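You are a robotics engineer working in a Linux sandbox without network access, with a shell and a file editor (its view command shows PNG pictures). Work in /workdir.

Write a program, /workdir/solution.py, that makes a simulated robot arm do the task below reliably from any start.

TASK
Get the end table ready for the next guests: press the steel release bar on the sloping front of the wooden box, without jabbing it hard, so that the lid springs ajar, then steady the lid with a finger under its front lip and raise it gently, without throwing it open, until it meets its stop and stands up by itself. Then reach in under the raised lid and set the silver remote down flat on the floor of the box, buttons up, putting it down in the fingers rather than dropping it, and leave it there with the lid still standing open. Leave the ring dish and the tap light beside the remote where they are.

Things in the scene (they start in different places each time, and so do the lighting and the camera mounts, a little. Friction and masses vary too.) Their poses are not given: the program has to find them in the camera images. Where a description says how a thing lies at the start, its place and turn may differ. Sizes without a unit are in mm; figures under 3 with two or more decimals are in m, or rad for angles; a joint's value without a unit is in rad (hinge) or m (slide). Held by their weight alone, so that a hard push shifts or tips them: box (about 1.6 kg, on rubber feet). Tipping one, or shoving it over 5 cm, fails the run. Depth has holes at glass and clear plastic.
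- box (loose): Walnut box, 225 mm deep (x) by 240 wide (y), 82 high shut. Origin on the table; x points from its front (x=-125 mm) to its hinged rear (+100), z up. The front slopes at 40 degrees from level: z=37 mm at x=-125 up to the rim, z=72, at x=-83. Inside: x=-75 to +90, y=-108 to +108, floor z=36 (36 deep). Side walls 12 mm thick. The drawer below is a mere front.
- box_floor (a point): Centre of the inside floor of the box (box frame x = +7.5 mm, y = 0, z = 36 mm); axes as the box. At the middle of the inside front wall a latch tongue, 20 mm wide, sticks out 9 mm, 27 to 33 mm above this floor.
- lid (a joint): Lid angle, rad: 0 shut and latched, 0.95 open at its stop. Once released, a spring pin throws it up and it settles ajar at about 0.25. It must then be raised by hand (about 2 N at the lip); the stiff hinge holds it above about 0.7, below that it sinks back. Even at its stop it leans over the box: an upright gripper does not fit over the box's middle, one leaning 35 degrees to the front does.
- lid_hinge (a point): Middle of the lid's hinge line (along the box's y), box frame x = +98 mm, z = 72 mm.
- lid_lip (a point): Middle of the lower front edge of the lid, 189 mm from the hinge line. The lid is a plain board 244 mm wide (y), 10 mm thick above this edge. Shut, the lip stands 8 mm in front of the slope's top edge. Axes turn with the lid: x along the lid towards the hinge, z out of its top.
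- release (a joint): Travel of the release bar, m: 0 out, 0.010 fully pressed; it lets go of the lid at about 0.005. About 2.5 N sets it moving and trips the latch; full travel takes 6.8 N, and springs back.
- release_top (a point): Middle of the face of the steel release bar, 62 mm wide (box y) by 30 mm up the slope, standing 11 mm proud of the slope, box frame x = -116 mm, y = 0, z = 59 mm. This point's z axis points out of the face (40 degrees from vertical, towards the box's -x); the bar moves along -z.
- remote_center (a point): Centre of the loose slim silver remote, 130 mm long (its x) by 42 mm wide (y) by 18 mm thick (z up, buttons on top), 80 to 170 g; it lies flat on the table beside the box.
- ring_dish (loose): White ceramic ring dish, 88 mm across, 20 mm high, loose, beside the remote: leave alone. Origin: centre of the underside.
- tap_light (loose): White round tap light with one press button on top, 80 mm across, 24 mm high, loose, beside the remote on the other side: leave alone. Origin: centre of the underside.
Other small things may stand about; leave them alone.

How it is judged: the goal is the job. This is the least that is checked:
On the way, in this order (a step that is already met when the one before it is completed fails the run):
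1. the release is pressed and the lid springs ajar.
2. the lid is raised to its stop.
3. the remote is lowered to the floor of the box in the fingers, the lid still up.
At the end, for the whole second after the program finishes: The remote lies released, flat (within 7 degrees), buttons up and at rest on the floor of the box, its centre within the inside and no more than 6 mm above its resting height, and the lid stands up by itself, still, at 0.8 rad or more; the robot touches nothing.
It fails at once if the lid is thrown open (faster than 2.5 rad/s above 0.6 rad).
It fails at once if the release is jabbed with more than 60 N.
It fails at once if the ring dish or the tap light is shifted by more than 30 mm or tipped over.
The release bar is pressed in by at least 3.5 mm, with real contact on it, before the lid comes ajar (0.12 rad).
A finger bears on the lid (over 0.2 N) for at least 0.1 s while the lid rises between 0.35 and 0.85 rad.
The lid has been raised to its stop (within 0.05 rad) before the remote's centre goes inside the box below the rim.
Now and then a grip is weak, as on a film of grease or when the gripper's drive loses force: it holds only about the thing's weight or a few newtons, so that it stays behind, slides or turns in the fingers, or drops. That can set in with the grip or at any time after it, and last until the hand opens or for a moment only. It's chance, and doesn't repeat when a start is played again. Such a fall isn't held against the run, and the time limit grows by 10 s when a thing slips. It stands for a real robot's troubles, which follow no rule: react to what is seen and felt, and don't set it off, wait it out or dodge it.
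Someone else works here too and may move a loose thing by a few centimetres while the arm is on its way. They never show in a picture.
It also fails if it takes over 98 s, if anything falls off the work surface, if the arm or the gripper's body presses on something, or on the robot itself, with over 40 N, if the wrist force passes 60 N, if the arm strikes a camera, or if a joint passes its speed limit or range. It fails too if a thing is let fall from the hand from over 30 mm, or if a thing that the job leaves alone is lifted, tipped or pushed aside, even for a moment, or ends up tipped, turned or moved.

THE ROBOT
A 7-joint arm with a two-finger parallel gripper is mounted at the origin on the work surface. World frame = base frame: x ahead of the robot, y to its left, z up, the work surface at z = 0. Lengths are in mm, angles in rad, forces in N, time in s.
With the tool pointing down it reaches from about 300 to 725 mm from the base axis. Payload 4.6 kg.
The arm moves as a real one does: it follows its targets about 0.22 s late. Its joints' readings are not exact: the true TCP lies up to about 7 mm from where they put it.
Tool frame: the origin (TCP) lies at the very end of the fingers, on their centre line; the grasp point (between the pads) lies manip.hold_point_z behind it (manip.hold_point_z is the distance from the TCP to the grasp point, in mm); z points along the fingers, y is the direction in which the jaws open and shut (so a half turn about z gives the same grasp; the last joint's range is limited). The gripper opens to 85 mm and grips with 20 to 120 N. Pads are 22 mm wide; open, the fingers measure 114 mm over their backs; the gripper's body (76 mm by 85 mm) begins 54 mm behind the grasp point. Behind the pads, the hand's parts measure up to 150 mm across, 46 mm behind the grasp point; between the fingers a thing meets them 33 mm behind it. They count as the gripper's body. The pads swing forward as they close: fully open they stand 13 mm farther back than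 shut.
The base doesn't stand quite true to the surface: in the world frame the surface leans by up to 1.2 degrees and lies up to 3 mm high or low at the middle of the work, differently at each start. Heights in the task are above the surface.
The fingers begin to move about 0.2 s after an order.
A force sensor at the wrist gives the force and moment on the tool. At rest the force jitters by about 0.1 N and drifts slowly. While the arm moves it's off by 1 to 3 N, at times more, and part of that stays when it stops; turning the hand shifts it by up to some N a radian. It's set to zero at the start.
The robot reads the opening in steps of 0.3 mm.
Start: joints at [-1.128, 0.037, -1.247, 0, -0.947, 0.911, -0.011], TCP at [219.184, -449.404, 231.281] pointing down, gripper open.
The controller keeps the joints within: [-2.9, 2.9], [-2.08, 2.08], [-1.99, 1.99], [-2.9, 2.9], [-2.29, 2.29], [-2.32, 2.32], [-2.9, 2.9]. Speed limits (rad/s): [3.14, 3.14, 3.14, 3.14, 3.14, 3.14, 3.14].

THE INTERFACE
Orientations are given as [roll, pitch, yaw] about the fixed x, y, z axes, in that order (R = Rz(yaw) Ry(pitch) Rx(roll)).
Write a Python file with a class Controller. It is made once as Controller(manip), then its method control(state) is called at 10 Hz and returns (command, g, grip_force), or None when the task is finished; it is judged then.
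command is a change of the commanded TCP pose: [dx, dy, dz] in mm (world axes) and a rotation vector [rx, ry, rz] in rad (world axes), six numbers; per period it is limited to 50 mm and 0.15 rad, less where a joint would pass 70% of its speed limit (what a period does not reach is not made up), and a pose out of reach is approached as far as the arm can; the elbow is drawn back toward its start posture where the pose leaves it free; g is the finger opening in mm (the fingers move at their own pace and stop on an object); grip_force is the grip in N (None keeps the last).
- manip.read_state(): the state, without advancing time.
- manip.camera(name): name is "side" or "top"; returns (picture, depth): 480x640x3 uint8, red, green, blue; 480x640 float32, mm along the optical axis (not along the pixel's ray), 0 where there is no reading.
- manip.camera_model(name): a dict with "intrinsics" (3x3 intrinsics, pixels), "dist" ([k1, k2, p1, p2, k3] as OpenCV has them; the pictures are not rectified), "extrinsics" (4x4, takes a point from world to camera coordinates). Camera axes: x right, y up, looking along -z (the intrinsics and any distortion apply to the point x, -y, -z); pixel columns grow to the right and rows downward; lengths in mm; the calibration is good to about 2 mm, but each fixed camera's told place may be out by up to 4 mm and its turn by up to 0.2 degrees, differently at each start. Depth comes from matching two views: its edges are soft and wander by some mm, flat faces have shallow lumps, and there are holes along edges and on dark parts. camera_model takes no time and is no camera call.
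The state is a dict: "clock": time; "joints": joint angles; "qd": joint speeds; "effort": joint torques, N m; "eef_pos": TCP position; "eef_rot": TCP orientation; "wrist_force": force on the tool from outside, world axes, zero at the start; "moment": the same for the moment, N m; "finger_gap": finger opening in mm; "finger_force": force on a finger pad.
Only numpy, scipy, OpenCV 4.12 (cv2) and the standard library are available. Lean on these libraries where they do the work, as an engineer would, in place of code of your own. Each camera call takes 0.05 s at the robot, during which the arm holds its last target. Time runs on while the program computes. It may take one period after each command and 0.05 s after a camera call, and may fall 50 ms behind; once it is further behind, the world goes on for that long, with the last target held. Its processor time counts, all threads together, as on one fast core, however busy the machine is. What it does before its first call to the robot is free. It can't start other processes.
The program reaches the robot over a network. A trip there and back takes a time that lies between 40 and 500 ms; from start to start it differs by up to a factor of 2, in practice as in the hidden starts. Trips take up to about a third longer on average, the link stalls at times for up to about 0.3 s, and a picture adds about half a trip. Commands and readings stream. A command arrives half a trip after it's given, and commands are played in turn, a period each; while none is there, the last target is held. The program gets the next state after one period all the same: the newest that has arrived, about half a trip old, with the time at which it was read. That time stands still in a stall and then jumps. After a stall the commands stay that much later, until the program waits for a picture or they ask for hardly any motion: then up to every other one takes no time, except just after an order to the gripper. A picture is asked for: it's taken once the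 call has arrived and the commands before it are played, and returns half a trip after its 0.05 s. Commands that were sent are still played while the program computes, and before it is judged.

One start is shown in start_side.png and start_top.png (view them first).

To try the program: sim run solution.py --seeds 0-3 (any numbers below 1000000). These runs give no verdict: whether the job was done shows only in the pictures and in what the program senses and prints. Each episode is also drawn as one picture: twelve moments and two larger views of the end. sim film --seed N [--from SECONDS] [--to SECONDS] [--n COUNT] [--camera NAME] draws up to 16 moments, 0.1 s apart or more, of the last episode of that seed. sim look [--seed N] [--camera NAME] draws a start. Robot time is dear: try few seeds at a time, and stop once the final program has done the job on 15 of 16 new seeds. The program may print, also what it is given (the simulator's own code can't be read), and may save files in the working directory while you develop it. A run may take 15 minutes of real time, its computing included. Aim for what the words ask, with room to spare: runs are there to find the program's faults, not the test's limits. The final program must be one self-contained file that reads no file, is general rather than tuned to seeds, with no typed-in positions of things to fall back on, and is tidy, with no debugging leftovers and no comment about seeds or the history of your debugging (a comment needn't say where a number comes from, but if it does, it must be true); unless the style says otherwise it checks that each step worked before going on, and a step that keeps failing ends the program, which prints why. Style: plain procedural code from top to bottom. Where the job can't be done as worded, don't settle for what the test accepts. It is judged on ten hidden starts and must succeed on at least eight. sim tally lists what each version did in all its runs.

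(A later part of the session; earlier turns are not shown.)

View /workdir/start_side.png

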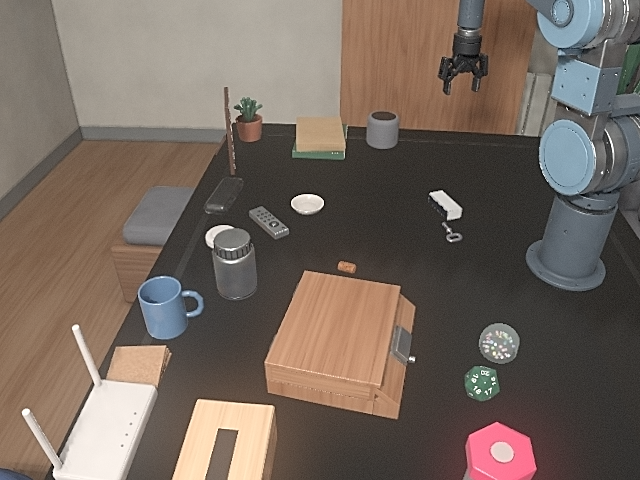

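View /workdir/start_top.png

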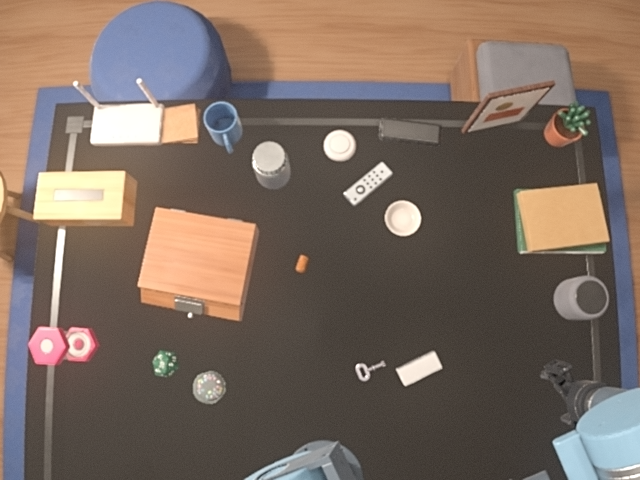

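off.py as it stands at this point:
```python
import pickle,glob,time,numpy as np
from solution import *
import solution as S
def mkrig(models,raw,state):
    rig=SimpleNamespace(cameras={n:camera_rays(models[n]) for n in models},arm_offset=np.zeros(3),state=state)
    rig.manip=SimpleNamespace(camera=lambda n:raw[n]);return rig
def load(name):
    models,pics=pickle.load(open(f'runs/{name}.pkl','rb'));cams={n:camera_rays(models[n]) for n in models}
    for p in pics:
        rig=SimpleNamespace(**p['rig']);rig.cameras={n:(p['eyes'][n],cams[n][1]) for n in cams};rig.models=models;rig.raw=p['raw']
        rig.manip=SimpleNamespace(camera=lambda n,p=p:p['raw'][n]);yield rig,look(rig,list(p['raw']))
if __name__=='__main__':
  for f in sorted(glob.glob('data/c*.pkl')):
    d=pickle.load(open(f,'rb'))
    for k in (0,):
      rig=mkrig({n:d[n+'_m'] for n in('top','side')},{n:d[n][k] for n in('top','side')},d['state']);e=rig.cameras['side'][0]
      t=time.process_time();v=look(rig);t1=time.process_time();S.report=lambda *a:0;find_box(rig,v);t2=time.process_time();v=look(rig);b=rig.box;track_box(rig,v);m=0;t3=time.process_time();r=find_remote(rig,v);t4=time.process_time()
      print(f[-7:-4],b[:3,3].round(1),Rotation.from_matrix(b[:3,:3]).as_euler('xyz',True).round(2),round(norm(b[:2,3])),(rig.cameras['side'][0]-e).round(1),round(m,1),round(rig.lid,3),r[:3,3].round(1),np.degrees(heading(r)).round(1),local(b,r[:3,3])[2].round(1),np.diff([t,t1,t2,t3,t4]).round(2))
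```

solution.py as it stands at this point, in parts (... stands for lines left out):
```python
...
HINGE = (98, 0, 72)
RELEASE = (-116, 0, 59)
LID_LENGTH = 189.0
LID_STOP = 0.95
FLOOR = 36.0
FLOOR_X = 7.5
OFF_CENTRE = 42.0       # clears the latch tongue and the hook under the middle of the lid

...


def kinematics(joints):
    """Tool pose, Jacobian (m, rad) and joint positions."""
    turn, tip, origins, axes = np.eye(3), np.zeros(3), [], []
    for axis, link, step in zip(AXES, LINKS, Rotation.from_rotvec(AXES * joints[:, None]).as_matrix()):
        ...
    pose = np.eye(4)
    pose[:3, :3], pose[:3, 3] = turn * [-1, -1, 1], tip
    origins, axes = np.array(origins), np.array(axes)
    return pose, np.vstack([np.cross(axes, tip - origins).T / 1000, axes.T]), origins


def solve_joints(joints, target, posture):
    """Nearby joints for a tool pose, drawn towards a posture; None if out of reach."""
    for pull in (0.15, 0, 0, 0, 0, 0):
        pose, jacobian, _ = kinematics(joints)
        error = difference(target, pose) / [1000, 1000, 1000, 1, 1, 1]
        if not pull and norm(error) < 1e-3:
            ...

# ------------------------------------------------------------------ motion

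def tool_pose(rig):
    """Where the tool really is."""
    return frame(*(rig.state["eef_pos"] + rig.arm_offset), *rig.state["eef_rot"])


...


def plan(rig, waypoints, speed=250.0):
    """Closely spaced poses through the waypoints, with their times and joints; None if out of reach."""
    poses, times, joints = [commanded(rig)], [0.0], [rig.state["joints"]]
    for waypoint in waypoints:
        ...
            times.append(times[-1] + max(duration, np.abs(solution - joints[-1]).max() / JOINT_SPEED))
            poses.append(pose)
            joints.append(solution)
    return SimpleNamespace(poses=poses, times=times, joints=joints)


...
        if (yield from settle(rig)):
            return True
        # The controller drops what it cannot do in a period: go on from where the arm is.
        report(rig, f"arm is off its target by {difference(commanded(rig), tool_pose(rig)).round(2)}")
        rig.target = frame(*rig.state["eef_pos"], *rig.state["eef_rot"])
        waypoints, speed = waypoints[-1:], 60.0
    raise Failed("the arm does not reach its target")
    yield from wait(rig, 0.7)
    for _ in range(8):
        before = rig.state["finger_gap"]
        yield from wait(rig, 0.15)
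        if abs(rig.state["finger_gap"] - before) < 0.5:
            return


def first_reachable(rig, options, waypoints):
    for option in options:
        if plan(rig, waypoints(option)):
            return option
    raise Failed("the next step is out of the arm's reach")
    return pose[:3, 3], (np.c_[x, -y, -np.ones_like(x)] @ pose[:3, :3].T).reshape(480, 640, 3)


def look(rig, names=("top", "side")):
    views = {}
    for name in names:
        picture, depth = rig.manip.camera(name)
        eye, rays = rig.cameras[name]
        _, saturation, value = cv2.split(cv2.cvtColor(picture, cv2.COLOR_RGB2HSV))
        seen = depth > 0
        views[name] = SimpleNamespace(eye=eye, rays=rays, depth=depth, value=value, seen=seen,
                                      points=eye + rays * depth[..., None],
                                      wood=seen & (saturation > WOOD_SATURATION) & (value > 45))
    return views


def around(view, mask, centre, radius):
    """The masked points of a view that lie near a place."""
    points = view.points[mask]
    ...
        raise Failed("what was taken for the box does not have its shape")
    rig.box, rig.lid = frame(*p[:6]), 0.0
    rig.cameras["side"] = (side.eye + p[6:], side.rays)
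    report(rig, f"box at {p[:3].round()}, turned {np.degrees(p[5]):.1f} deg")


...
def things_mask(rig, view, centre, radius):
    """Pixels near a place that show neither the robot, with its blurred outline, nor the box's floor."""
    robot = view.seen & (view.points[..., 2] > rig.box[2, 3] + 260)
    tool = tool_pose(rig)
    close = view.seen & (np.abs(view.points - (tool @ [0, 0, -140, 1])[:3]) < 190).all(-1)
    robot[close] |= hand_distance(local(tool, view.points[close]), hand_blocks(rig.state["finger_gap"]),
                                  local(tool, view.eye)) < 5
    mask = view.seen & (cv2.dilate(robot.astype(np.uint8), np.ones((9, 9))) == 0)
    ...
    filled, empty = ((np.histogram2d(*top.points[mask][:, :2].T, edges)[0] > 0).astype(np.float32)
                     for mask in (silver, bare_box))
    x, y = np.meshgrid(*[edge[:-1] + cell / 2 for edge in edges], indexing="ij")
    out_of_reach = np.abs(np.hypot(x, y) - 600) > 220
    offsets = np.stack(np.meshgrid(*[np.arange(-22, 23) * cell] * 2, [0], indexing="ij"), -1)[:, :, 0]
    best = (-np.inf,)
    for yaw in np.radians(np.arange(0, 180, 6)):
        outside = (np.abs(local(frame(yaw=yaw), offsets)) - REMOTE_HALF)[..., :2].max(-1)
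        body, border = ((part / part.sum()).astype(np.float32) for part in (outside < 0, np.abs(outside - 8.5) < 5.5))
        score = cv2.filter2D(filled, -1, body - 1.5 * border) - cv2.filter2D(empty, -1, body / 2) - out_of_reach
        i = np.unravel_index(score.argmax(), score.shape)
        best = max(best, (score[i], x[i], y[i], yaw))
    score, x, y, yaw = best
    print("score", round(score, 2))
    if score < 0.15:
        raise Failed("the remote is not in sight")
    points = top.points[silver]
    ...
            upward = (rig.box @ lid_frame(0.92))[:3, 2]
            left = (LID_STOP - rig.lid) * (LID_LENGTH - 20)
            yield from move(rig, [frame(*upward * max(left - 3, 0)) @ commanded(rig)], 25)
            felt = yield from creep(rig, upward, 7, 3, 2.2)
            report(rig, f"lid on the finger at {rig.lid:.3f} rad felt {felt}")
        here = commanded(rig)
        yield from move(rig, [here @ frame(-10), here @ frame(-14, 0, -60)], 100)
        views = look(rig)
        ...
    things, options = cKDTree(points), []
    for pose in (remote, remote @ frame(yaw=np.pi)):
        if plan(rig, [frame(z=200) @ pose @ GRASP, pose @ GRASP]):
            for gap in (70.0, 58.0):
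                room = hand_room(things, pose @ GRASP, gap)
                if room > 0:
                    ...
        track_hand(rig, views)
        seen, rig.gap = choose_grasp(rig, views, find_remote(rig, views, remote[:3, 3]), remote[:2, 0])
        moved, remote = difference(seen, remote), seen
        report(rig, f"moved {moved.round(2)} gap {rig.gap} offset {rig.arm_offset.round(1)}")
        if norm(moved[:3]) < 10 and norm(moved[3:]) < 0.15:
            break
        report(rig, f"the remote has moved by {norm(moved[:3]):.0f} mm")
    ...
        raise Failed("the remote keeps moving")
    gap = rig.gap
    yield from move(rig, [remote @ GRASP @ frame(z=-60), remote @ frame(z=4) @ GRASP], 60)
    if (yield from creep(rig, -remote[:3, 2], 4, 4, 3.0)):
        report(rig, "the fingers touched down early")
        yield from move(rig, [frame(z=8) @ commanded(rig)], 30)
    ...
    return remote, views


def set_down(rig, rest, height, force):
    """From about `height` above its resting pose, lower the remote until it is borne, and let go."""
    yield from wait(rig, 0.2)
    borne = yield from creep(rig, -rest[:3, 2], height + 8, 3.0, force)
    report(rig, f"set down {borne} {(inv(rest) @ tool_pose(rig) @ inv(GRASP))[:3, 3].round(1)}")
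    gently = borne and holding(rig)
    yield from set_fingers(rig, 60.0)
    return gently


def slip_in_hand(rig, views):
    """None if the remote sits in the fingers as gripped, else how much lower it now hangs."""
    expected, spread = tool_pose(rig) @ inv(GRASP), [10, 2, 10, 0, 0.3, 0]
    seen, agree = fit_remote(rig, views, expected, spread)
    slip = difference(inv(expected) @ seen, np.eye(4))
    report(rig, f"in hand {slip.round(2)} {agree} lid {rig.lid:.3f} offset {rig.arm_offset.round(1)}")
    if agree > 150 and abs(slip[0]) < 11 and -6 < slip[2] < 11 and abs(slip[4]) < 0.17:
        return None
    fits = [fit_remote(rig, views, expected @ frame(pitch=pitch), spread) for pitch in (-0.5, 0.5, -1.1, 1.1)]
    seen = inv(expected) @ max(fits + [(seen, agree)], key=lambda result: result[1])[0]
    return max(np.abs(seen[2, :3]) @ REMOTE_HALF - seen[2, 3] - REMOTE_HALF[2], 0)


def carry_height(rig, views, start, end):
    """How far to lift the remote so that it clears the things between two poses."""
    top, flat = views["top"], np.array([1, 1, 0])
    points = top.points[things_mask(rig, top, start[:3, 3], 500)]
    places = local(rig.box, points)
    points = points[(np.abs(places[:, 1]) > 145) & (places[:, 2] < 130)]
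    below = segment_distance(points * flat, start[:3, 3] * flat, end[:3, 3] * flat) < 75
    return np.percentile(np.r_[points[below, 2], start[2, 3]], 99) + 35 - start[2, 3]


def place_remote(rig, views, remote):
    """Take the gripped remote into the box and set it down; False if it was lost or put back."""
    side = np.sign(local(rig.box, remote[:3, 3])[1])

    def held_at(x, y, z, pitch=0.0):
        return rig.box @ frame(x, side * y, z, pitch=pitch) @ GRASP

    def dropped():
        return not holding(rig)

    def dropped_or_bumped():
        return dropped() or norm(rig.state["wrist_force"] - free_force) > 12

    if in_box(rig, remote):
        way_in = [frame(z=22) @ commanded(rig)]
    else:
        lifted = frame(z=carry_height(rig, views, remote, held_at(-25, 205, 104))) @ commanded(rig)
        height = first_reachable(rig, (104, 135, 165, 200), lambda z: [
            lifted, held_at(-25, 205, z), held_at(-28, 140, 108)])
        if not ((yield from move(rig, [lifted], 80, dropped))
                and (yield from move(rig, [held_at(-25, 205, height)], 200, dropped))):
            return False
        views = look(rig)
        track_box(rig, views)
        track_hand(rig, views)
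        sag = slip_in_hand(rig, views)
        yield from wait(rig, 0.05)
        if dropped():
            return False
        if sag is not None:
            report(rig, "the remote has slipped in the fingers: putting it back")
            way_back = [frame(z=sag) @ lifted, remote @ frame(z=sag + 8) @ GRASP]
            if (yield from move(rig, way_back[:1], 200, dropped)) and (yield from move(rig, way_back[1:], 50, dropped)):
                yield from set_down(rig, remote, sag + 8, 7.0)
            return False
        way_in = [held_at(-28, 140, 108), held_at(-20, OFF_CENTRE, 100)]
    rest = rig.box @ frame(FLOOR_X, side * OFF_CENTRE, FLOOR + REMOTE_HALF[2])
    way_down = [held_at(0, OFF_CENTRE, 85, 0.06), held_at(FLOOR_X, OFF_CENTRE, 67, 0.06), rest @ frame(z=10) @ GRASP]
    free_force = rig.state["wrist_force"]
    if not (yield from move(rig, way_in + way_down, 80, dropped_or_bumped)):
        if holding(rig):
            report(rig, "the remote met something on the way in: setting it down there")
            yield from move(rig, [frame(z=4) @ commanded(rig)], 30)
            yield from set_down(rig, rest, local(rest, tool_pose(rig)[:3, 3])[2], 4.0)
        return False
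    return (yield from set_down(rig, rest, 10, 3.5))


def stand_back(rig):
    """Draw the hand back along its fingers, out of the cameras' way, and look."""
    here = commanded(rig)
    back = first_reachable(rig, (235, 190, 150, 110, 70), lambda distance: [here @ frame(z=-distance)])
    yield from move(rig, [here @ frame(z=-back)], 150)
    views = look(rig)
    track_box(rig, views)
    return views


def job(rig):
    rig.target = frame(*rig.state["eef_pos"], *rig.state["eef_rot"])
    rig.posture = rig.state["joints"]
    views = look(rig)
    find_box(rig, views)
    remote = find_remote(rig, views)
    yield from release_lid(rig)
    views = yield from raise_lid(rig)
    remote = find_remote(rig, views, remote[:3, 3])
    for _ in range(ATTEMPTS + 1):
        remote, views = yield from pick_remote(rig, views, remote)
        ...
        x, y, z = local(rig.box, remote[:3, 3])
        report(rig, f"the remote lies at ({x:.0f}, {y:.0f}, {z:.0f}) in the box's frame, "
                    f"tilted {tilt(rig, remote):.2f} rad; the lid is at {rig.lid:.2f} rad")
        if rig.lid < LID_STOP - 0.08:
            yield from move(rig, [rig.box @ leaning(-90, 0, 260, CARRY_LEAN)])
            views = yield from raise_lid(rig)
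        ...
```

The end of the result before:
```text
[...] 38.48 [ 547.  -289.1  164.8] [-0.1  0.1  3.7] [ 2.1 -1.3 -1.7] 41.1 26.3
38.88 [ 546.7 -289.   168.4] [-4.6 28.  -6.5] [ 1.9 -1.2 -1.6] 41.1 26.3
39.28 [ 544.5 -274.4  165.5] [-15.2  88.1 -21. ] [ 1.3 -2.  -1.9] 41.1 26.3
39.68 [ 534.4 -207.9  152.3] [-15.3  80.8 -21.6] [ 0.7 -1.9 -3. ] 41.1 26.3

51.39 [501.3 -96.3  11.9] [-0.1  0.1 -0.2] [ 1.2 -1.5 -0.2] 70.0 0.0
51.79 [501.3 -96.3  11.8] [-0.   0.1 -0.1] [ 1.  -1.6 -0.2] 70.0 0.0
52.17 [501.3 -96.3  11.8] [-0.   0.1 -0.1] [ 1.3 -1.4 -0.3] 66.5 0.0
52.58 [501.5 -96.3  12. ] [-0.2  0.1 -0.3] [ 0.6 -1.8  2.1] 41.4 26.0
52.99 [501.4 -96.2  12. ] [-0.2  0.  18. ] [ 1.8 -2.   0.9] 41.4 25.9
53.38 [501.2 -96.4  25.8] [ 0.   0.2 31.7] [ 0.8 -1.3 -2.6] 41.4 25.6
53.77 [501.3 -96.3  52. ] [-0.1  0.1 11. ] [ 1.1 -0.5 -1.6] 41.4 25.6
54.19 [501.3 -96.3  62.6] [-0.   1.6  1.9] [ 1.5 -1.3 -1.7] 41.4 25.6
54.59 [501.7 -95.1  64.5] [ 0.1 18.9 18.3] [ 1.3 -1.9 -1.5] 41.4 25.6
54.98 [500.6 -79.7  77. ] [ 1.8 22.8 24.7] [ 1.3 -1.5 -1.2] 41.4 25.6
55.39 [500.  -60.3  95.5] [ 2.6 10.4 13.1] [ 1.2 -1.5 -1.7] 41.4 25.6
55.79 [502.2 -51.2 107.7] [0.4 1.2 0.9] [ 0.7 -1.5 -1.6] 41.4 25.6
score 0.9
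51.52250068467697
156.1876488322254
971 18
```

```bash
cd /workdir; python3 - <<'E'
s=open('solution.py').read()
def rep(a,b):
    global s
    assert s.count(a)==1,a
    s=s.replace(a,b)
def span(a,b,new):
    global s
    i=s.index(a);j=s.index(b,i) if b else len(s)
    s=s[:i]+new+s[j:]
rep('''def tool_pose(rig):
    """Where the tool really is."""
    return frame(*(rig.state["eef_pos"] + rig.arm_offset), *rig.state["eef_rot"])''','''def tool_pose(rig, state=None):
    """Where the tool really is, or was in an earlier state."""
    state = state or rig.state
    return frame(*(state["eef_pos"] + rig.arm_offset), *state["eef_rot"])''')
span("def look(","def around",'''def look(rig, names=("top", "side")):
    """Take pictures with the arm at rest."""
    views = {}
    for name in names:
        picture, depth = rig.manip.camera(name)
        eye, rays = rig.cameras[name]
        _, saturation, value = cv2.split(cv2.cvtColor(picture, cv2.COLOR_RGB2HSV))
        views[name] = SimpleNamespace(
            state=rig.state, eye=eye, rays=rays, depth=depth, value=value, points=eye + rays * depth[..., None],
            seen=depth > 0, wood=(depth > 0) & (saturation > WOOD_SATURATION) & (value > 45))
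    return views


''')
rep('''    tool = tool_pose(rig)
    close =''','''    tool = tool_pose(rig, view.state)
    close =''')
rep('''view.points[close]), hand_blocks(rig.state["finger_gap"])''','''view.points[close]), hand_blocks(view.state["finger_gap"])''')
rep('''    out_of_reach = np.abs(np.hypot(x, y) - 600) > 220
''','''    # The lid hides half of a remote in the box, so less of an outline will do there.
    odds = 0.3 * (np.abs(local(rig.box, np.dstack([x, y, 0 * x]))[..., :2]) < (90, 108)).all(-1)
    odds -= np.abs(np.hypot(x, y) - 600) > 220
    if near is not None:
        odds -= np.maximum(np.hypot(x - near[0], y - near[1]) - 120, 0) / 400
''')
rep("body / 2) - out_of_reach","body / 2) + odds")
rep('''    print("score", round(score, 2))
    if score < 0.15:''','''    if score < 0.45:''')
rep('''        report(rig, f"arm is off its target by {difference(commanded(rig), tool_pose(rig)).round(2)}")
''','')
rep('''            felt = yield from creep(rig, upward, 7, 3, 2.2)
            report(rig, f"lid on the finger at {rig.lid:.3f} rad felt {felt}")
''','''            if not (yield from creep(rig, upward, 7, 3, 2.2)):
                report(rig, "the lid's stop was not felt")
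''')
rep('''        report(rig, f"moved {moved.round(2)} gap {rig.gap} offset {rig.arm_offset.round(1)}")
''','')
rep("for gap in (70.0, 58.0):","for gap in (70.0, 60.0, 52.0):")
rep('''    if (yield from creep(rig, -remote[:3, 2], 4, 4, 3.0)):''','''    yield from wait(rig, 0.15)
    if (yield from creep(rig, -remote[:3, 2], 4, 4, 4.0)):''')
span("def set_down","def stand_back",'''def set_down(rig, rest, height, force):
    """From about `height` above its resting pose, lower the remote until it is borne, and let go."""
    yield from wait(rig, 0.2)
    borne = yield from creep(rig, -rest[:3, 2], height + 8, 3.0, force)
    if not holding(rig):
        return False
    yield from set_fingers(rig, 60.0)
    return borne


def slip_in_hand(rig, views):
    """None if the remote sits in the fingers as gripped, else how much lower it now hangs."""
    expected, spread = tool_pose(rig) @ inv(GRASP), [10, 2, 10, 0, 0.3, 0]
    seen, agree = fit_remote(rig, views, expected, spread)
    along, _, up, _, turn, _ = difference(inv(expected) @ seen, np.eye(4))
    # The soft edges of the depth pictures make it seem a little high and nose down.
    if agree > 150 and abs(along) < 10 and abs(up - 2) < 9 and abs(turn - 0.06) < 0.15:
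        return None
    fits = [fit_remote(rig, views, expected @ frame(pitch=pitch), spread) for pitch in (-0.5, 0.5, -1.1, 1.1)]
    seen = inv(expected) @ max(fits + [(seen, agree)], key=lambda result: result[1])[0]
    return max(np.abs(seen[2, :3]) @ REMOTE_HALF - seen[2, 3] - REMOTE_HALF[2], 0)


def carry_height(rig, views, start, end):
    """How far to lift the remote so that it clears the things between two poses."""
    top, flat = views["top"], np.array([1, 1, 0])
    points = top.points[things_mask(rig, top, start[:3, 3], 500)]
    places = local(rig.box, points)
    points = points[(np.abs(places[:, 1]) > 145) & (places[:, 2] < 130)]
    below = segment_distance(points * flat, start[:3, 3] * flat, end[:3, 3] * flat) < 75
    return np.percentile(np.r_[points[below, 2], start[2, 3]], 99) + 35 - start[2, 3]


def carry(rig, waypoints, speed):
    """Move with the remote; False, and at rest, if it is lost or something is in the way."""
    free = rig.state["wrist_force"]
    return (yield from move(rig, waypoints, speed,
                            lambda: not holding(rig) or norm(rig.state["wrist_force"] - free) > 18))


def put_back(rig, sag):
    """Lay the remote, which hangs `sag` low, where it was taken from the table."""
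    if ((yield from carry(rig, [frame(z=sag) @ rig.lifted], 200))
            and (yield from carry(rig, [rig.spot @ frame(z=sag + 8) @ GRASP], 50))):
        yield from set_down(rig, rig.spot, sag + 8, 7.0)
    elif holding(rig):
        raise Failed("the way back to the table is blocked")


def place_remote(rig, views, remote):
    """Take the gripped remote in from the side and set it down; False if it was lost or put back."""
    side = np.sign(local(rig.box, remote[:3, 3])[1])

    def held_at(x, y, z, pitch=0.0):
        return rig.box @ frame(x, side * y, z, pitch=pitch) @ GRASP

    def way_in():
        return [held_at(-28, 140, 108), held_at(-20, OFF_CENTRE, 100)]

    def beside_box(via):
        return held_at(-25, 205, first_reachable(rig, (104, 135, 165, 200),
                                                 lambda z: [*via, held_at(-25, 205, z), *way_in()]))

    outside = not in_box(rig, remote)
    if outside:
        rig.spot = remote
        rig.lifted = frame(z=carry_height(rig, views, remote, held_at(-25, 205, 104))) @ commanded(rig)
        yield from carry(rig, [rig.lifted], 80)
        if holding(rig):
            yield from carry(rig, [beside_box([])], 200)
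    else:
        yield from carry(rig, [frame(z=22) @ commanded(rig)], 50)

    for _ in range(2):
        if outside and holding(rig):
            views = look(rig)
            track_box(rig, views)
            track_hand(rig, views)
            sag = slip_in_hand(rig, views)
            yield from wait(rig, 0.05)
            if holding(rig) and (sag is not None or rig.lid < LID_LOW):
                report(rig, "the remote has slipped in the fingers or the lid has sunk: putting it back")
                yield from put_back(rig, sag or 0)
                return False
        if not holding(rig):
            return False
        rest = rig.box @ frame(FLOOR_X, side * OFF_CENTRE, FLOOR + REMOTE_HALF[2])
        way_down = [held_at(0, OFF_CENTRE, 85, 0.06), held_at(FLOOR_X, OFF_CENTRE, 69, 0.06), rest @ frame(z=10) @ GRASP]
        if (yield from carry(rig, (way_in() if outside else []) + way_down, 80)):
            return (yield from set_down(rig, rest, 10, 3.5))
        if not holding(rig):
            return False
        report(rig, "the remote met something on the way in: backing out")
        way_out = way_in()[::-1] if abs(local(rig.box, tool_pose(rig)[:3, 3])[1]) < 140 else []
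        yield from move(rig, [*way_out, beside_box(way_out)], 80, lambda: not holding(rig))
        outside = True
    raise Failed("the way into the box is blocked")


''')
rep("LID_STOP = 0.95\n","LID_STOP = 0.95\nLID_LOW = 0.87          # lower than this, the lid is raised again\n")
rep("if rig.lid < LID_STOP - 0.08:","if rig.lid < LID_LOW:")
rep('''turned {np.degrees(p[5]):.1f} deg''','''turned {np.degrees(heading(rig.box)):.0f} deg''')
rep('''    """Tool pose, Jacobian (m, rad) and joint positions."""''','''    """Tool pose and Jacobian (m, rad)."""''')
rep("axes.T]), origins\n","axes.T])\n")
rep("pose, jacobian, _ = kinematics","pose, jacobian = kinematics")
rep('''with their times and joints; None if out of reach."""''','''with their times; None if out of reach."""''')
rep(", times=times, joints=joints)",", times=times)")
rep('''def first_reachable(rig, options, waypoints):
''','''def first_reachable(rig, options, waypoints):
    """The first option for which the arm can follow `waypoints(option)`."""
''')
rep('''def job(rig):
''','''def job(rig):
    """Release the lid, raise it, and lay the remote in the box, checking each step in the pictures."""
''')
open('solution.py','w').write(s)
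E
sed -i 's/if dist==15/if dist==18/' mock.py; OMP_NUM_THREADS=1 python3 mock.py; cat > t3.py <<'E'
from off import *
import glob
np.set_printoptions(suppress=True)
g=np.random.default_rng(0)
for f in sorted(glob.glob('runs/*.pkl')):
    L=list(load(f[5:10]))
    rig,v=L[1];track_box(rig,v);b=rig.box;err=[]
    for k in range(4):
        a=g.uniform(0,6.3);rig.box=b@frame(48*np.cos(a),48*np.sin(a),yaw=g.uniform(-.2,.2));track_box(rig,v);d=difference(rig.box,b);err.append(round(norm(d[:3])+120*abs(d[5]),1))
    out=''
    if len(L)>6:
        rig,v=L[-1];track_box(rig,v);r=find_remote(rig,v,(rig.box@[0,0,0,1])[:3]);out=(local(rig.box,r[:3,3]).round(),shows_buttons(v,r))
    print(f,err,out)
E
python3 t3.py; awk 'length>120' solution.py; sed -n '/^# ---.* the job/,/^def set_down/p' solution.py
```

```text
("a pose on the way is out of the arm's reach", ['job791', 'pick_remote643', 'move244'], array([555., 181.]), np.float64(0.08), array([531., -99.]), np.float64(0.86))
("a pose on the way is out of the arm's reach", ['job791', 'pick_remote643', 'move244'], array([491., 388.]), np.float64(0.29), array([682., -73.]), np.float64(2.5))
("a pose on the way is out of the arm's reach", ['job791', 'pick_remote643', 'move244'], array([485., 331.]), np.float64(0.06), array([ 576., -171.]), np.float64(0.34))
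("a pose on the way is out of the arm's reach", ['job791', 'pick_remote643', 'move244'], array([557., 174.]), np.float64(-0.1), array([ 637., -264.]), np.float64(1.34))
("a pose on the way is out of the arm's reach", ['job791', 'pick_remote643', 'move244'], array([440., 370.]), np.float64(0.17), array([ 511., -208.]), np.float64(2.81))
("a pose on the way is out of the arm's reach", ['job791', 'pick_remote643', 'move244'], array([458., 303.]), np.float64(0.15), array([ 547., -235.]), np.float64(1.44))
("a pose on the way is out of the arm's reach", ['job791', 'pick_remote643', 'move244'], array([498., 194.]), np.float64(-0.1), array([ 617., -314.]), np.float64(0.14))
("a pose on the way is out of the arm's reach", ['job791', 'pick_remote643', 'move244'], array([585., 193.]), np.float64(-0.16), array([ 620., -181.]), np.float64(2.31))
("a pose on the way is out of the arm's reach", ['job791', 'pick_remote643', 'move244'], array([455., 373.]), np.float64(0.26), array([ 574., -265.]), np.float64(0.98))
("a pose on the way is out of the arm's reach", ['job791', 'pick_remote643', 'move244'], array([492., 245.]), np.float64(-0.15), array([ 710., -104.]), np.float64(2.18))
("a pose on the way is out of the arm's reach", ['job791', 'pick_remote643', 'move244'], array([509., 168.]), np.float64(-0.12), array([ 617., -307.]), np.float64(0.16))
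("a pose on the way is out of the arm's reach", ['job791', 'pick_remote643', 'move244'], array([600., 110.]), np.float64(-0.28), array([ 590., -338.]), np.float64(0.38))
("a pose on the way is out of the arm's reach", ['job791', 'pick_remote643', 'move244'], array([553., 136.]), np.float64(-0.21), array([ 524., -204.]), np.float64(1.74))
("a pose on the way is out of the arm's reach", ['job791', 'pick_remote643', 'move244'], array([577., 103.]), np.float64(-0.31), array([ 525., -222.]), np.float64(1.33))
("a pose on the way is out of the arm's reach", ['job791', 'pick_remote643', 'move244'], array([529., 258.]), np.float64(0.07), array([ 578., -259.]), np.float64(0.63))
("the next step is out of the arm's reach", ['job792', 'place_remote740', 'beside_box731', 'first_reachable294'], array([ 480., -241.]), np.float64(0.03), array([472., 267.]), np.float64(0.58))
("a pose on the way is out of the arm's reach", ['job791', 'pick_remote643', 'move244'], array([483., 229.]), np.float64(0.12), array([565., -96.]), np.float64(2.95))
("a pose on the way is out of the arm's reach", ['job791', 'pick_remote643', 'move244'], array([505., 271.]), np.float64(-0.07), array([ 612., -202.]), np.float64(1.06))
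("a pose on the way is out of the arm's reach", ['job791', 'pick_remote643', 'move244'], array([519., 100.]), np.float64(-0.28), array([ 530., -236.]), np.float64(1.32))
("a pose on the way is out of the arm's reach", ['job791', 'pick_remote643', 'move244'], array([578., 211.]), np.float64(-0.15), array([ 585., -102.]), np.float64(2.13))
("a pose on the way is out of the arm's reach", ['job791', 'pick_remote643', 'move244'], array([520., 259.]), np.float64(-0.09), array([ 582., -273.]), np.float64(1.28))
("a pose on the way is out of the arm's reach", ['job791', 'pick_remote643', 'move244'], array([596., 118.]), np.float64(-0.3), array([ 632., -244.]), np.float64(1.61))
("a pose on the way is out of the arm's reach", ['job791', 'pick_remote643', 'move244'], array([494., 300.]), np.float64(0.15), array([ 541., -128.]), np.float64(1.65))
("a pose on the way is out of the arm's reach", ['job791', 'pick_remote643', 'move244'], array([488., 344.]), np.float64(0.1), array([711., -76.]), np.float64(0.33))
("a pose on the way is out of the arm's reach", ['job791', 'pick_remote643', 'move244'], array([534., 213.]), np.float64(-0.03), array([ 564., -321.]), np.float64(0.47))
("a pose on the way is out of the arm's reach", ['job791', 'pick_remote643', 'move244'], array([456., 286.]), np.float64(0.08), array([606., -90.]), np.float64(1.44))
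("a pose on the way is out of the arm's reach", ['job791', 'pick_remote643', 'move244'], array([549., 128.]), np.float64(-0.14), array([ 506., -268.]), np.float64(0.04))
("a pose on the way is out of the arm's reach", ['job791', 'pick_remote643', 'move244'], array([500., 261.]), np.float64(-0.12), array([ 521., -101.]), np.float64(2.46))
("a pose on the way is out of the arm's reach", ['job791', 'pick_remote643', 'move244'], array([553., 225.]), np.float64(-0.31), array([ 503., -251.]), np.float64(2.65))
("a pose on the way is out of the arm's reach", ['job791', 'pick_remote643', 'move244'], array([460., 373.]), np.float64(0.04), array([ 571., -154.]), np.float64(1.82))
("a pose on the way is out of the arm's reach", ['job791', 'pick_remote643', 'move244'], array([521.,  94.]), np.float64(-0.28), array([ 631., -246.]), np.float64(2.34))
("a pose on the way is out of the arm's reach", ['job791', 'pick_remote643', 'move244'], array([447., 341.]), np.float64(0.03), array([ 576., -116.]), np.float64(2.99))
("a pose on the way is out of the arm's reach", ['job791', 'pick_remote643', 'move244'], array([571., 157.]), np.float64(-0.22), array([ 540., -279.]), np.float64(1.17))
("a pose on the way is out of the arm's reach", ['job791', 'pick_remote643', 'move244'], array([568., 215.]), np.float64(0.02), array([ 643., -131.]), np.float64(0.56))
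("a pose on the way is out of the arm's reach", ['job791', 'pick_remote643', 'move244'], array([557., 189.]), np.float64(-0.08), array([ 485., -269.]), np.float64(1.27))
("a pose on the way is out of the arm's reach", ['job791', 'pick_remote643', 'move244'], array([453., 320.]), np.float64(0.04), array([ 592., -203.]), np.float64(2.29))
("a pose on the way is out of the arm's reach", ['job791', 'pick_remote643', 'move244'], array([509., 274.]), np.float64(-0.09), array([ 581., -104.]), np.float64(0.65))
("a pose on the way is out of the arm's reach", ['job791', 'pick_remote643', 'move244'], array([486., 313.]), np.float64(0.3), array([ 596., -274.]), np.float64(0.93))
("a pose on the way is out of the arm's reach", ['job791', 'pick_remote643', 'move244'], array([508., 260.]), np.float64(0.01), array([ 639., -268.]), np.float64(1.3))
("a pose on the way is out of the arm's reach", ['job791', 'pick_remote643', 'move244'], array([520., 329.]), np.float64(0.3), array([ 682., -155.]), np.float64(1.25))
("a pose on the way is out of the arm's reach", ['job791', 'pick_remote643', 'move244'], array([516., 226.]), np.float64(-0.08), array([ 535., -301.]), np.float64(2.4))
("a pose on the way is out of the arm's reach", ['job791', 'pick_remote643', 'move244'], array([480., 299.]), np.float64(0.12), array([ 705., -102.]), np.float64(2.85))
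("a pose on the way is out of the arm's reach", ['job791', 'pick_remote643', 'move244'], array([508., 240.]), np.float64(-0.18), array([ 619., -142.]), np.float64(1.47))
("a pose on the way is out of the arm's reach", ['job791', 'pick_remote643', 'move244'], array([570., 141.]), np.float64(-0.3), array([ 596., -177.]), np.float64(2.32))
("a pose on the way is out of the arm's reach", ['job791', 'pick_remote643', 'move244'], array([475., 309.]), np.float64(0.26), array([ 557., -244.]), np.float64(2.03))
("a pose on the way is out of the arm's reach", ['job791', 'pick_remote643', 'move244'], array([590., 112.]), np.float64(-0.29), array([ 487., -274.]), np.float64(0.93))
("a pose on the way is out of the arm's reach", ['job791', 'pick_remote643', 'move244'], array([481., 319.]), np.float64(0.13), array([ 617., -105.]), np.float64(1.7))
("a pose on the way is out of the arm's reach", ['job791', 'pick_remote643', 'move244'], array([512., 305.]), np.float64(0.09), array([ 632., -115.]), np.float64(1.39))
("a pose on the way is out of the arm's reach", ['job791', 'pick_remote643', 'move244'], array([542., 198.]), np.float64(-0.2), array([ 599., -332.]), np.float64(0.84))
("a pose on the way is out of the arm's reach", ['job791', 'pick_remote643', 'move244'], array([571., 255.]), np.float64(0.01), array([ 609., -325.]), np.float64(1.6))
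("a pose on the way is out of the arm's reach", ['job791', 'pick_remote643', 'move244'], array([601., 151.]), np.float64(-0.16), array([ 529., -279.]), np.float64(2.88))
("a pose on the way is out of the arm's reach", ['job791', 'pick_remote643', 'move244'], array([567.,  97.]), np.float64(-0.21), array([ 519., -218.]), np.float64(3.0))
("a pose on the way is out of the arm's reach", ['job791', 'pick_remote643', 'move244'], array([533., 301.]), np.float64(-0.02), array([ 670., -230.]), np.float64(3.05))
("a pose on the way is out of the arm's reach", ['job791', 'pick_remote643', 'move244'], array([503., 225.]), np.float64(-0.11), array([ 627., -302.]), np.float64(1.8))
("a pose on the way is out of the arm's reach", ['job791', 'pick_remote643', 'move244'], array([532., 282.]), np.float64(-0.09), array([ 599., -267.]), np.float64(0.63))
("a pose on the way is out of the arm's reach", ['job791', 'pick_remote643', 'move244'], array([572.,  97.]), np.float64(-0.18), array([ 501., -274.]), np.float64(0.55))
("a pose on the way is out of the arm's reach", ['job791', 'pick_remote643', 'move244'], array([530., 293.]), np.float64(-0.06), array([ 523., -207.]), np.float64(0.25))
("a pose on the way is out of the arm's reach", ['job791', 'pick_remote643', 'move244'], array([512., 262.]), np.float64(0.15), array([ 546., -170.]), np.float64(0.53))
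("a pose on the way is out of the arm's reach", ['job791', 'pick_remote643', 'move244'], array([464., 328.]), np.float64(0.2), array([ 533., -146.]), np.float64(1.41))
("a pose on the way is out of the arm's reach", ['job791', 'pick_remote643', 'move244'], array([579., 194.]), np.float64(-0.1), array([ 660., -101.]), np.float64(0.26))
("the next step is out of the arm's reach", ['job792', 'place_remote740', 'beside_box731', 'first_reachable294'], array([ 513., -169.]), np.float64(0.16), array([684., 219.]), np.float64(2.18))
("a pose on the way is out of the arm's reach", ['job791', 'pick_remote643', 'move244'], array([536., 222.]), np.float64(-0.18), array([ 512., -160.]), np.float64(2.98))
("a pose on the way is out of the arm's reach", ['job791', 'pick_remote643', 'move244'], array([502., 165.]), np.float64(-0.11), array([ 531., -281.]), np.float64(1.02))
("a pose on the way is out of the arm's reach", ['job791', 'pick_remote643', 'move244'], array([486., 270.]), np.float64(-0.07), array([ 618., -168.]), np.float64(2.89))
("a pose on the way is out of the arm's reach", ['job791', 'pick_remote643', 'move244'], array([555., 144.]), np.float64(-0.05), array([ 589., -318.]), np.float64(0.69))
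("a pose on the way is out of the arm's reach", ['job791', 'pick_remote643', 'move244'], array([558., 260.]), np.float64(0.06), array([ 609., -351.]), np.float64(0.51))
("a pose on the way is out of the arm's reach", ['job791', 'pick_remote643', 'move244'], array([467., 274.]), np.float64(0.1), array([ 522., -244.]), np.float64(1.44))
("a pose on the way is out of the arm's reach", ['job791', 'pick_remote643', 'move244'], array([508., 272.]), np.float64(-0.0), array([ 519., -242.]), np.float64(2.79))
("a pose on the way is out of the arm's reach", ['job791', 'pick_remote643', 'move244'], array([583., 169.]), np.float64(-0.2), array([ 637., -296.]), np.float64(0.48))
("a pose on the way is out of the arm's reach", ['job791', 'pick_remote643', 'move244'], array([541., 153.]), np.float64(-0.2), array([ 606., -286.]), np.float64(0.39))
("a pose on the way is out of the arm's reach", ['job791', 'pick_remote643', 'move244'], array([502., 337.]), np.float64(0.15), array([ 677., -165.]), np.float64(1.23))
("a pose on the way is out of the arm's reach", ['job791', 'pick_remote643', 'move244'], array([554., 245.]), np.float64(-0.03), array([ 562., -255.]), np.float64(1.14))
("a pose on the way is out of the arm's reach", ['job791', 'pick_remote643', 'move244'], array([568., 165.]), np.float64(-0.08), array([ 544., -195.]), np.float64(2.09))
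("a pose on the way is out of the arm's reach", ['job791', 'pick_remote643', 'move244'], array([579., 180.]), np.float64(-0.01), array([ 517., -213.]), np.float64(1.55))
("a pose on the way is out of the arm's reach", ['job791', 'pick_remote643', 'move244'], array([443., 334.]), np.float64(0.24), array([ 573., -135.]), np.float64(2.96))
("a pose on the way is out of the arm's reach", ['job791', 'pick_remote643', 'move244'], array([506., 360.]), np.float64(0.15), array([ 465., -264.]), np.float64(0.02))
("a pose on the way is out of the arm's reach", ['job791', 'pick_remote643', 'move244'], array([559., 199.]), np.float64(-0.11), array([ 524., -161.]), np.float64(1.21))
("a pose on the way is out of the arm's reach", ['job791', 'pick_remote643', 'move244'], array([532., 267.]), np.float64(0.09), array([ 636., -315.]), np.float64(0.85))
("a pose on the way is out of the arm's reach", ['job791', 'pick_remote643', 'move244'], array([581., 128.]), np.float64(-0.3), array([ 612., -186.]), np.float64(2.75))
("a pose on the way is out of the arm's reach", ['job791', 'pick_remote643', 'move244'], array([486., 268.]), np.float64(0.13), array([ 584., -203.]), np.float64(0.1))
("a pose on the way is out of the arm's reach", ['job791', 'pick_remote643', 'move244'], array([507., 340.]), np.float64(0.09), array([ 617., -251.]), np.float64(2.85))
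("a pose on the way is out of the arm's reach", ['job791', 'pick_remote643', 'move244'], array([582., 201.]), np.float64(-0.17), array([ 672., -246.]), np.float64(2.67))
("a pose on the way is out of the arm's reach", ['job791', 'pick_remote643', 'move244'], array([516., 290.]), np.float64(-0.15), array([ 516., -158.]), np.float64(2.49))
("a pose on the way is out of the arm's reach", ['job791', 'pick_remote643', 'move244'], array([430., 303.]), np.float64(0.2), array([ 550., -230.]), np.float64(1.26))
("a pose on the way is out of the arm's reach", ['job791', 'pick_remote643', 'move244'], array([537., 283.]), np.float64(-0.14), array([ 609., -348.]), np.float64(1.04))
("a pose on the way is out of the arm's reach", ['job791', 'pick_remote643', 'move244'], array([500., 317.]), np.float64(0.09), array([ 582., -148.]), np.float64(1.64))
("a pose on the way is out of the arm's reach", ['job791', 'pick_remote643', 'move244'], array([560., 229.]), np.float64(-0.2), array([634., -96.]), np.float64(0.6))
("a pose on the way is out of the arm's reach", ['job791', 'pick_remote643', 'move244'], array([575., 101.]), np.float64(-0.3), array([ 675., -240.]), np.float64(0.06))
152 35 2.0 [2.  1.  2.  1.1 2.2 1.3 2. ]
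runs/06f31.pkl [np.float64(0.1), np.float64(0.6), np.float64(0.5), np.float64(0.1)] (array([12., -2., 45.]), np.True_)
runs/1e48f.pkl [np.float64(0.3), np.float64(0.5), np.float64(0.2), np.float64(0.2)] (array([ 12., -47.,  47.]), np.True_)
runs/2c7f8.pkl [np.float64(0.7), np.float64(0.8), np.float64(0.6), np.float64(0.5)] (array([  7., -51.,  45.]), np.True_)
runs/3ed6c.pkl [np.float64(0.6), np.float64(1.1), np.float64(0.0), np.float64(0.2)] (array([ 9., 45., 44.]), np.True_)
runs/5a94f.pkl [np.float64(0.3), np.float64(0.0), np.float64(0.0), np.float64(0.7)] (array([ 11., -49.,  45.]), np.True_)
runs/5fa6e.pkl [np.float64(0.6), np.float64(0.4), np.float64(0.8), np.float64(0.4)] (array([ 9., 41., 43.]), np.True_)
runs/6d56c.pkl [np.float64(0.3), np.float64(0.2), np.float64(0.3), np.float64(0.5)] (array([ 14., -47.,  47.]), np.True_)
runs/725d2.pkl [np.float64(0.0), np.float64(0.4), np.float64(0.1), np.float64(0.4)] (array([ 23., -50.,  45.]), np.True_)
runs/930d1.pkl [np.float64(0.5), np.float64(0.1), np.float64(0.5), np.float64(0.2)] (array([18., -4., 47.]), np.True_)
runs/e2e8c.pkl [np.float64(1.1), np.float64(1.3), np.float64(0.0), np.float64(0.2)] (array([12., 44., 46.]), np.True_)
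runs/e3756.pkl [np.float64(0.5), np.float64(0.2), np.float64(0.1), np.float64(1.7)] (array([10., 71., 43.]), np.True_)
        way_down = [held_at(0, OFF_CENTRE, 85, 0.06), held_at(FLOOR_X, OFF_CENTRE, 69, 0.06), rest @ frame(z=10) @ GRASP]
# ----------------------------------------------------------------- the job

def release_lid(rig):
    """Press the release bar with the shut fingers until the lid springs ajar."""
    def before_bar(lean, distance):
        # A hand more upright than the bar's normal touches with its upper corner: aim lower.
        aim = frame(*RELEASE, pitch=-SLOPE) @ [-25 * (SLOPE - lean), 0, distance, 1]
        return rig.box @ leaning(*aim[:3], lean)

    def choose_lean(above):
        return first_reachable(rig, np.radians([40, 35, 30, 25, 20, 15]), lambda lean: [
            frame(z=above) @ before_bar(lean, 30), before_bar(lean, 30), before_bar(lean, -10)])

    rig.gap = 0.0
    hover = before_bar(choose_lean(110), 30)
    yield from move(rig, [frame(z=110) @ hover, hover], 300)
    views = look(rig)
    track_box(rig, views)
    track_hand(rig, views)
    for attempt in range(ATTEMPTS):
        lean, inward = choose_lean(0), -(rig.box @ frame(pitch=-SLOPE))[:3, 2]
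        yield from move(rig, [before_bar(lean, 30), before_bar(lean, 8)], 60)
        yield from wait(rig, 0.2)
        if (yield from creep(rig, inward, 18, 8, 1.6)):
            yield from creep(rig, inward, 7 + attempt, 8, 9)
        yield from move(rig, [before_bar(lean, 30)], 80)
        views = look(rig)
        track_box(rig, views)
        track_hand(rig, views)
        report(rig, f"pressed the release, lid at {rig.lid:.2f} rad")
        if rig.lid > 0.12:
            return
    raise Failed("the lid does not spring ajar when the release is pressed")


def raise_lid(rig):
    """Carry the lid's lip on the shut fingers up to the stop."""
    aside = OFF_CENTRE * np.sign(rig.box[:2, 1] @ rig.box[:2, 3])

    def under_lip(angle, lean, below=0.0, depth=20.0):
        lip = frame(y=aside) @ lid_frame(angle)
        finger = leaning(*lip[:3, 3], lean) @ frame(-PAD_HALF_WIDTH - below, 0, depth)
        # Once the lid is steeper than the finger, it rests on the fingertip instead.
        excess = max(-20.0 * np.cos(lean + angle), 0)
        return rig.box @ frame(*-excess * lip[:3, 2]) @ finger

    def way_up(lean):
        start = min(rig.lid, 0.84)
        return [under_lip(start, lean, 9, -14), under_lip(start, lean, 9),
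                *[under_lip(angle, lean) for angle in np.linspace(start, 0.88, 12)]]

    for _ in range(ATTEMPTS):
        rig.gap = 0.0
        waypoints = way_up(first_reachable(rig, np.radians([50, 45, 40, 35, 30]), way_up))
        yield from move(rig, waypoints[:2], 90)
        yield from move(rig, waypoints[2:], 45)
        track_box(rig, look(rig))
        if rig.lid > 0.7:
            upward = (rig.box @ lid_frame(0.92))[:3, 2]
            left = (LID_STOP - rig.lid) * (LID_LENGTH - 20)
            yield from move(rig, [frame(*upward * max(left - 3, 0)) @ commanded(rig)], 25)
            if not (yield from creep(rig, upward, 7, 3, 2.2)):
                report(rig, "the lid's stop was not felt")
        here = commanded(rig)
        yield from move(rig, [here @ frame(-10), here @ frame(-14, 0, -60)], 100)
        views = look(rig)
        track_box(rig, views)
        report(rig, f"the lid stands at {rig.lid:.3f} rad")
        if rig.lid > LID_STOP - 0.025:
            return views
    raise Failed("the lid does not stay up at its stop")


def hand_room(things, grasp, gap):
    """The least clearance between the things and the hand on its last stretch to a grasp."""
    spheres = np.array([(side * (gap / 2 + 3), -16, 11) for side in (-1, 1)]
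                       + [(side * (gap / 2 + 12), -52, 15) for side in (-1, 1)]
                       + [(y, -100, 20) for y in (-48, 0, 48)]
                       + [(0, z, 40) for z in range(-135, -301, -30)] + [(0, -368, 80)])
    centres = [(grasp @ [0, y, z - back, 1])[:3] for y, z, _ in spheres for back in (0, 20, 40)]
    return (things.query(centres)[0] - np.repeat(spheres[:, 2], 3)).min()


def choose_grasp(rig, views, remote, towards):
    """The remote's pose with its x the way the hand is to point (`towards`, given room), and an opening."""
    top = views["top"]
    points = top.points[things_mask(rig, top, remote[:3, 3], 380)]
    points = points[(np.abs(local(remote, points)) > REMOTE_HALF + (10, 7, 20)).any(1)]
    things, options = cKDTree(points), []
    for pose in (remote, remote @ frame(yaw=np.pi)):
        if plan(rig, [frame(z=200) @ pose @ GRASP, pose @ GRASP]):
            for gap in (70.0, 60.0, 52.0):
                room = hand_room(things, pose @ GRASP, gap)
                if room > 0:
                    options.append((min(room, 10) + 5 * pose[:2, 0] @ towards / norm(towards) + gap / 6, pose, gap))
    if not options:
        raise Failed("the leaning hand has no room to reach the remote")
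    return max(options, key=lambda option: option[0])[1:]


def holding(rig):
    return abs(rig.state["finger_gap"] - 2 * REMOTE_HALF[1]) < 4


def viewing_pose(rig, remote):
    """Where the hand waits just short of the remote, with both in the top camera's sight."""
    # Pointing to the right of the arm, the hand rolls the wrist's housing in front of the camera.
    to_the_right = -heading(frame(yaw=-np.arctan2(remote[1, 3], remote[0, 3])) @ remote)
    turn = 0 if in_box(rig, remote) else max(to_the_right - 0.1, 0)
    return remote @ frame(yaw=turn) @ GRASP @ frame(z=-70)


def pick_remote(rig, views, remote):
    """Close the fingers on the remote; returns its pose and the views it was seen in."""
    remote, rig.gap = choose_grasp(rig, views, remote, remote[:2, 3])
    for _ in range(ATTEMPTS + 1):
        here, hover = commanded(rig), viewing_pose(rig, remote)
        waypoints, way = [hover], difference(hover, here)
        if norm(way[:3]) > 70 or norm(way[3:]) > 0.7:
            above = hover @ frame(z=-60)
            over_lid = max(rig.box[2, 3] + 265, here[2, 3])
            waypoints = [frame(z=over_lid - here[2, 3]) @ here, frame(z=over_lid - above[2, 3]) @ above, above, hover]
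        yield from move(rig, waypoints, 300)
        if in_box(rig, remote):         # between the hand and the lid there is no second look at it
            track_hand(rig, look(rig))
            break
        views = look(rig, ("top",))
        track_hand(rig, views)
        seen, rig.gap = choose_grasp(rig, views, find_remote(rig, views, remote[:3, 3]), remote[:2, 0])
        moved, remote = difference(seen, remote), seen
        if norm(moved[:3]) < 10 and norm(moved[3:]) < 0.15:
            break
        report(rig, f"the remote has moved by {norm(moved[:3]):.0f} mm")
    else:
        raise Failed("the remote keeps moving")
    gap = rig.gap
    yield from move(rig, [remote @ GRASP @ frame(z=-60), remote @ frame(z=4) @ GRASP], 60)
    yield from wait(rig, 0.15)
    if (yield from creep(rig, -remote[:3, 2], 4, 4, 4.0)):
        report(rig, "the fingers touched down early")
        yield from move(rig, [frame(z=8) @ commanded(rig)], 30)
    for _ in range(2):
        yield from set_fingers(rig, 0.0)
        if holding(rig) and rig.state["finger_force"] > GRIP_FORCE / 2:
            break
        report(rig, f"no firm grip: opening {rig.state['finger_gap']:.1f} mm, {rig.state['finger_force']:.1f} N")
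        yield from set_fingers(rig, gap)
    return remote, views


def set_down(rig, rest, height, force):
```

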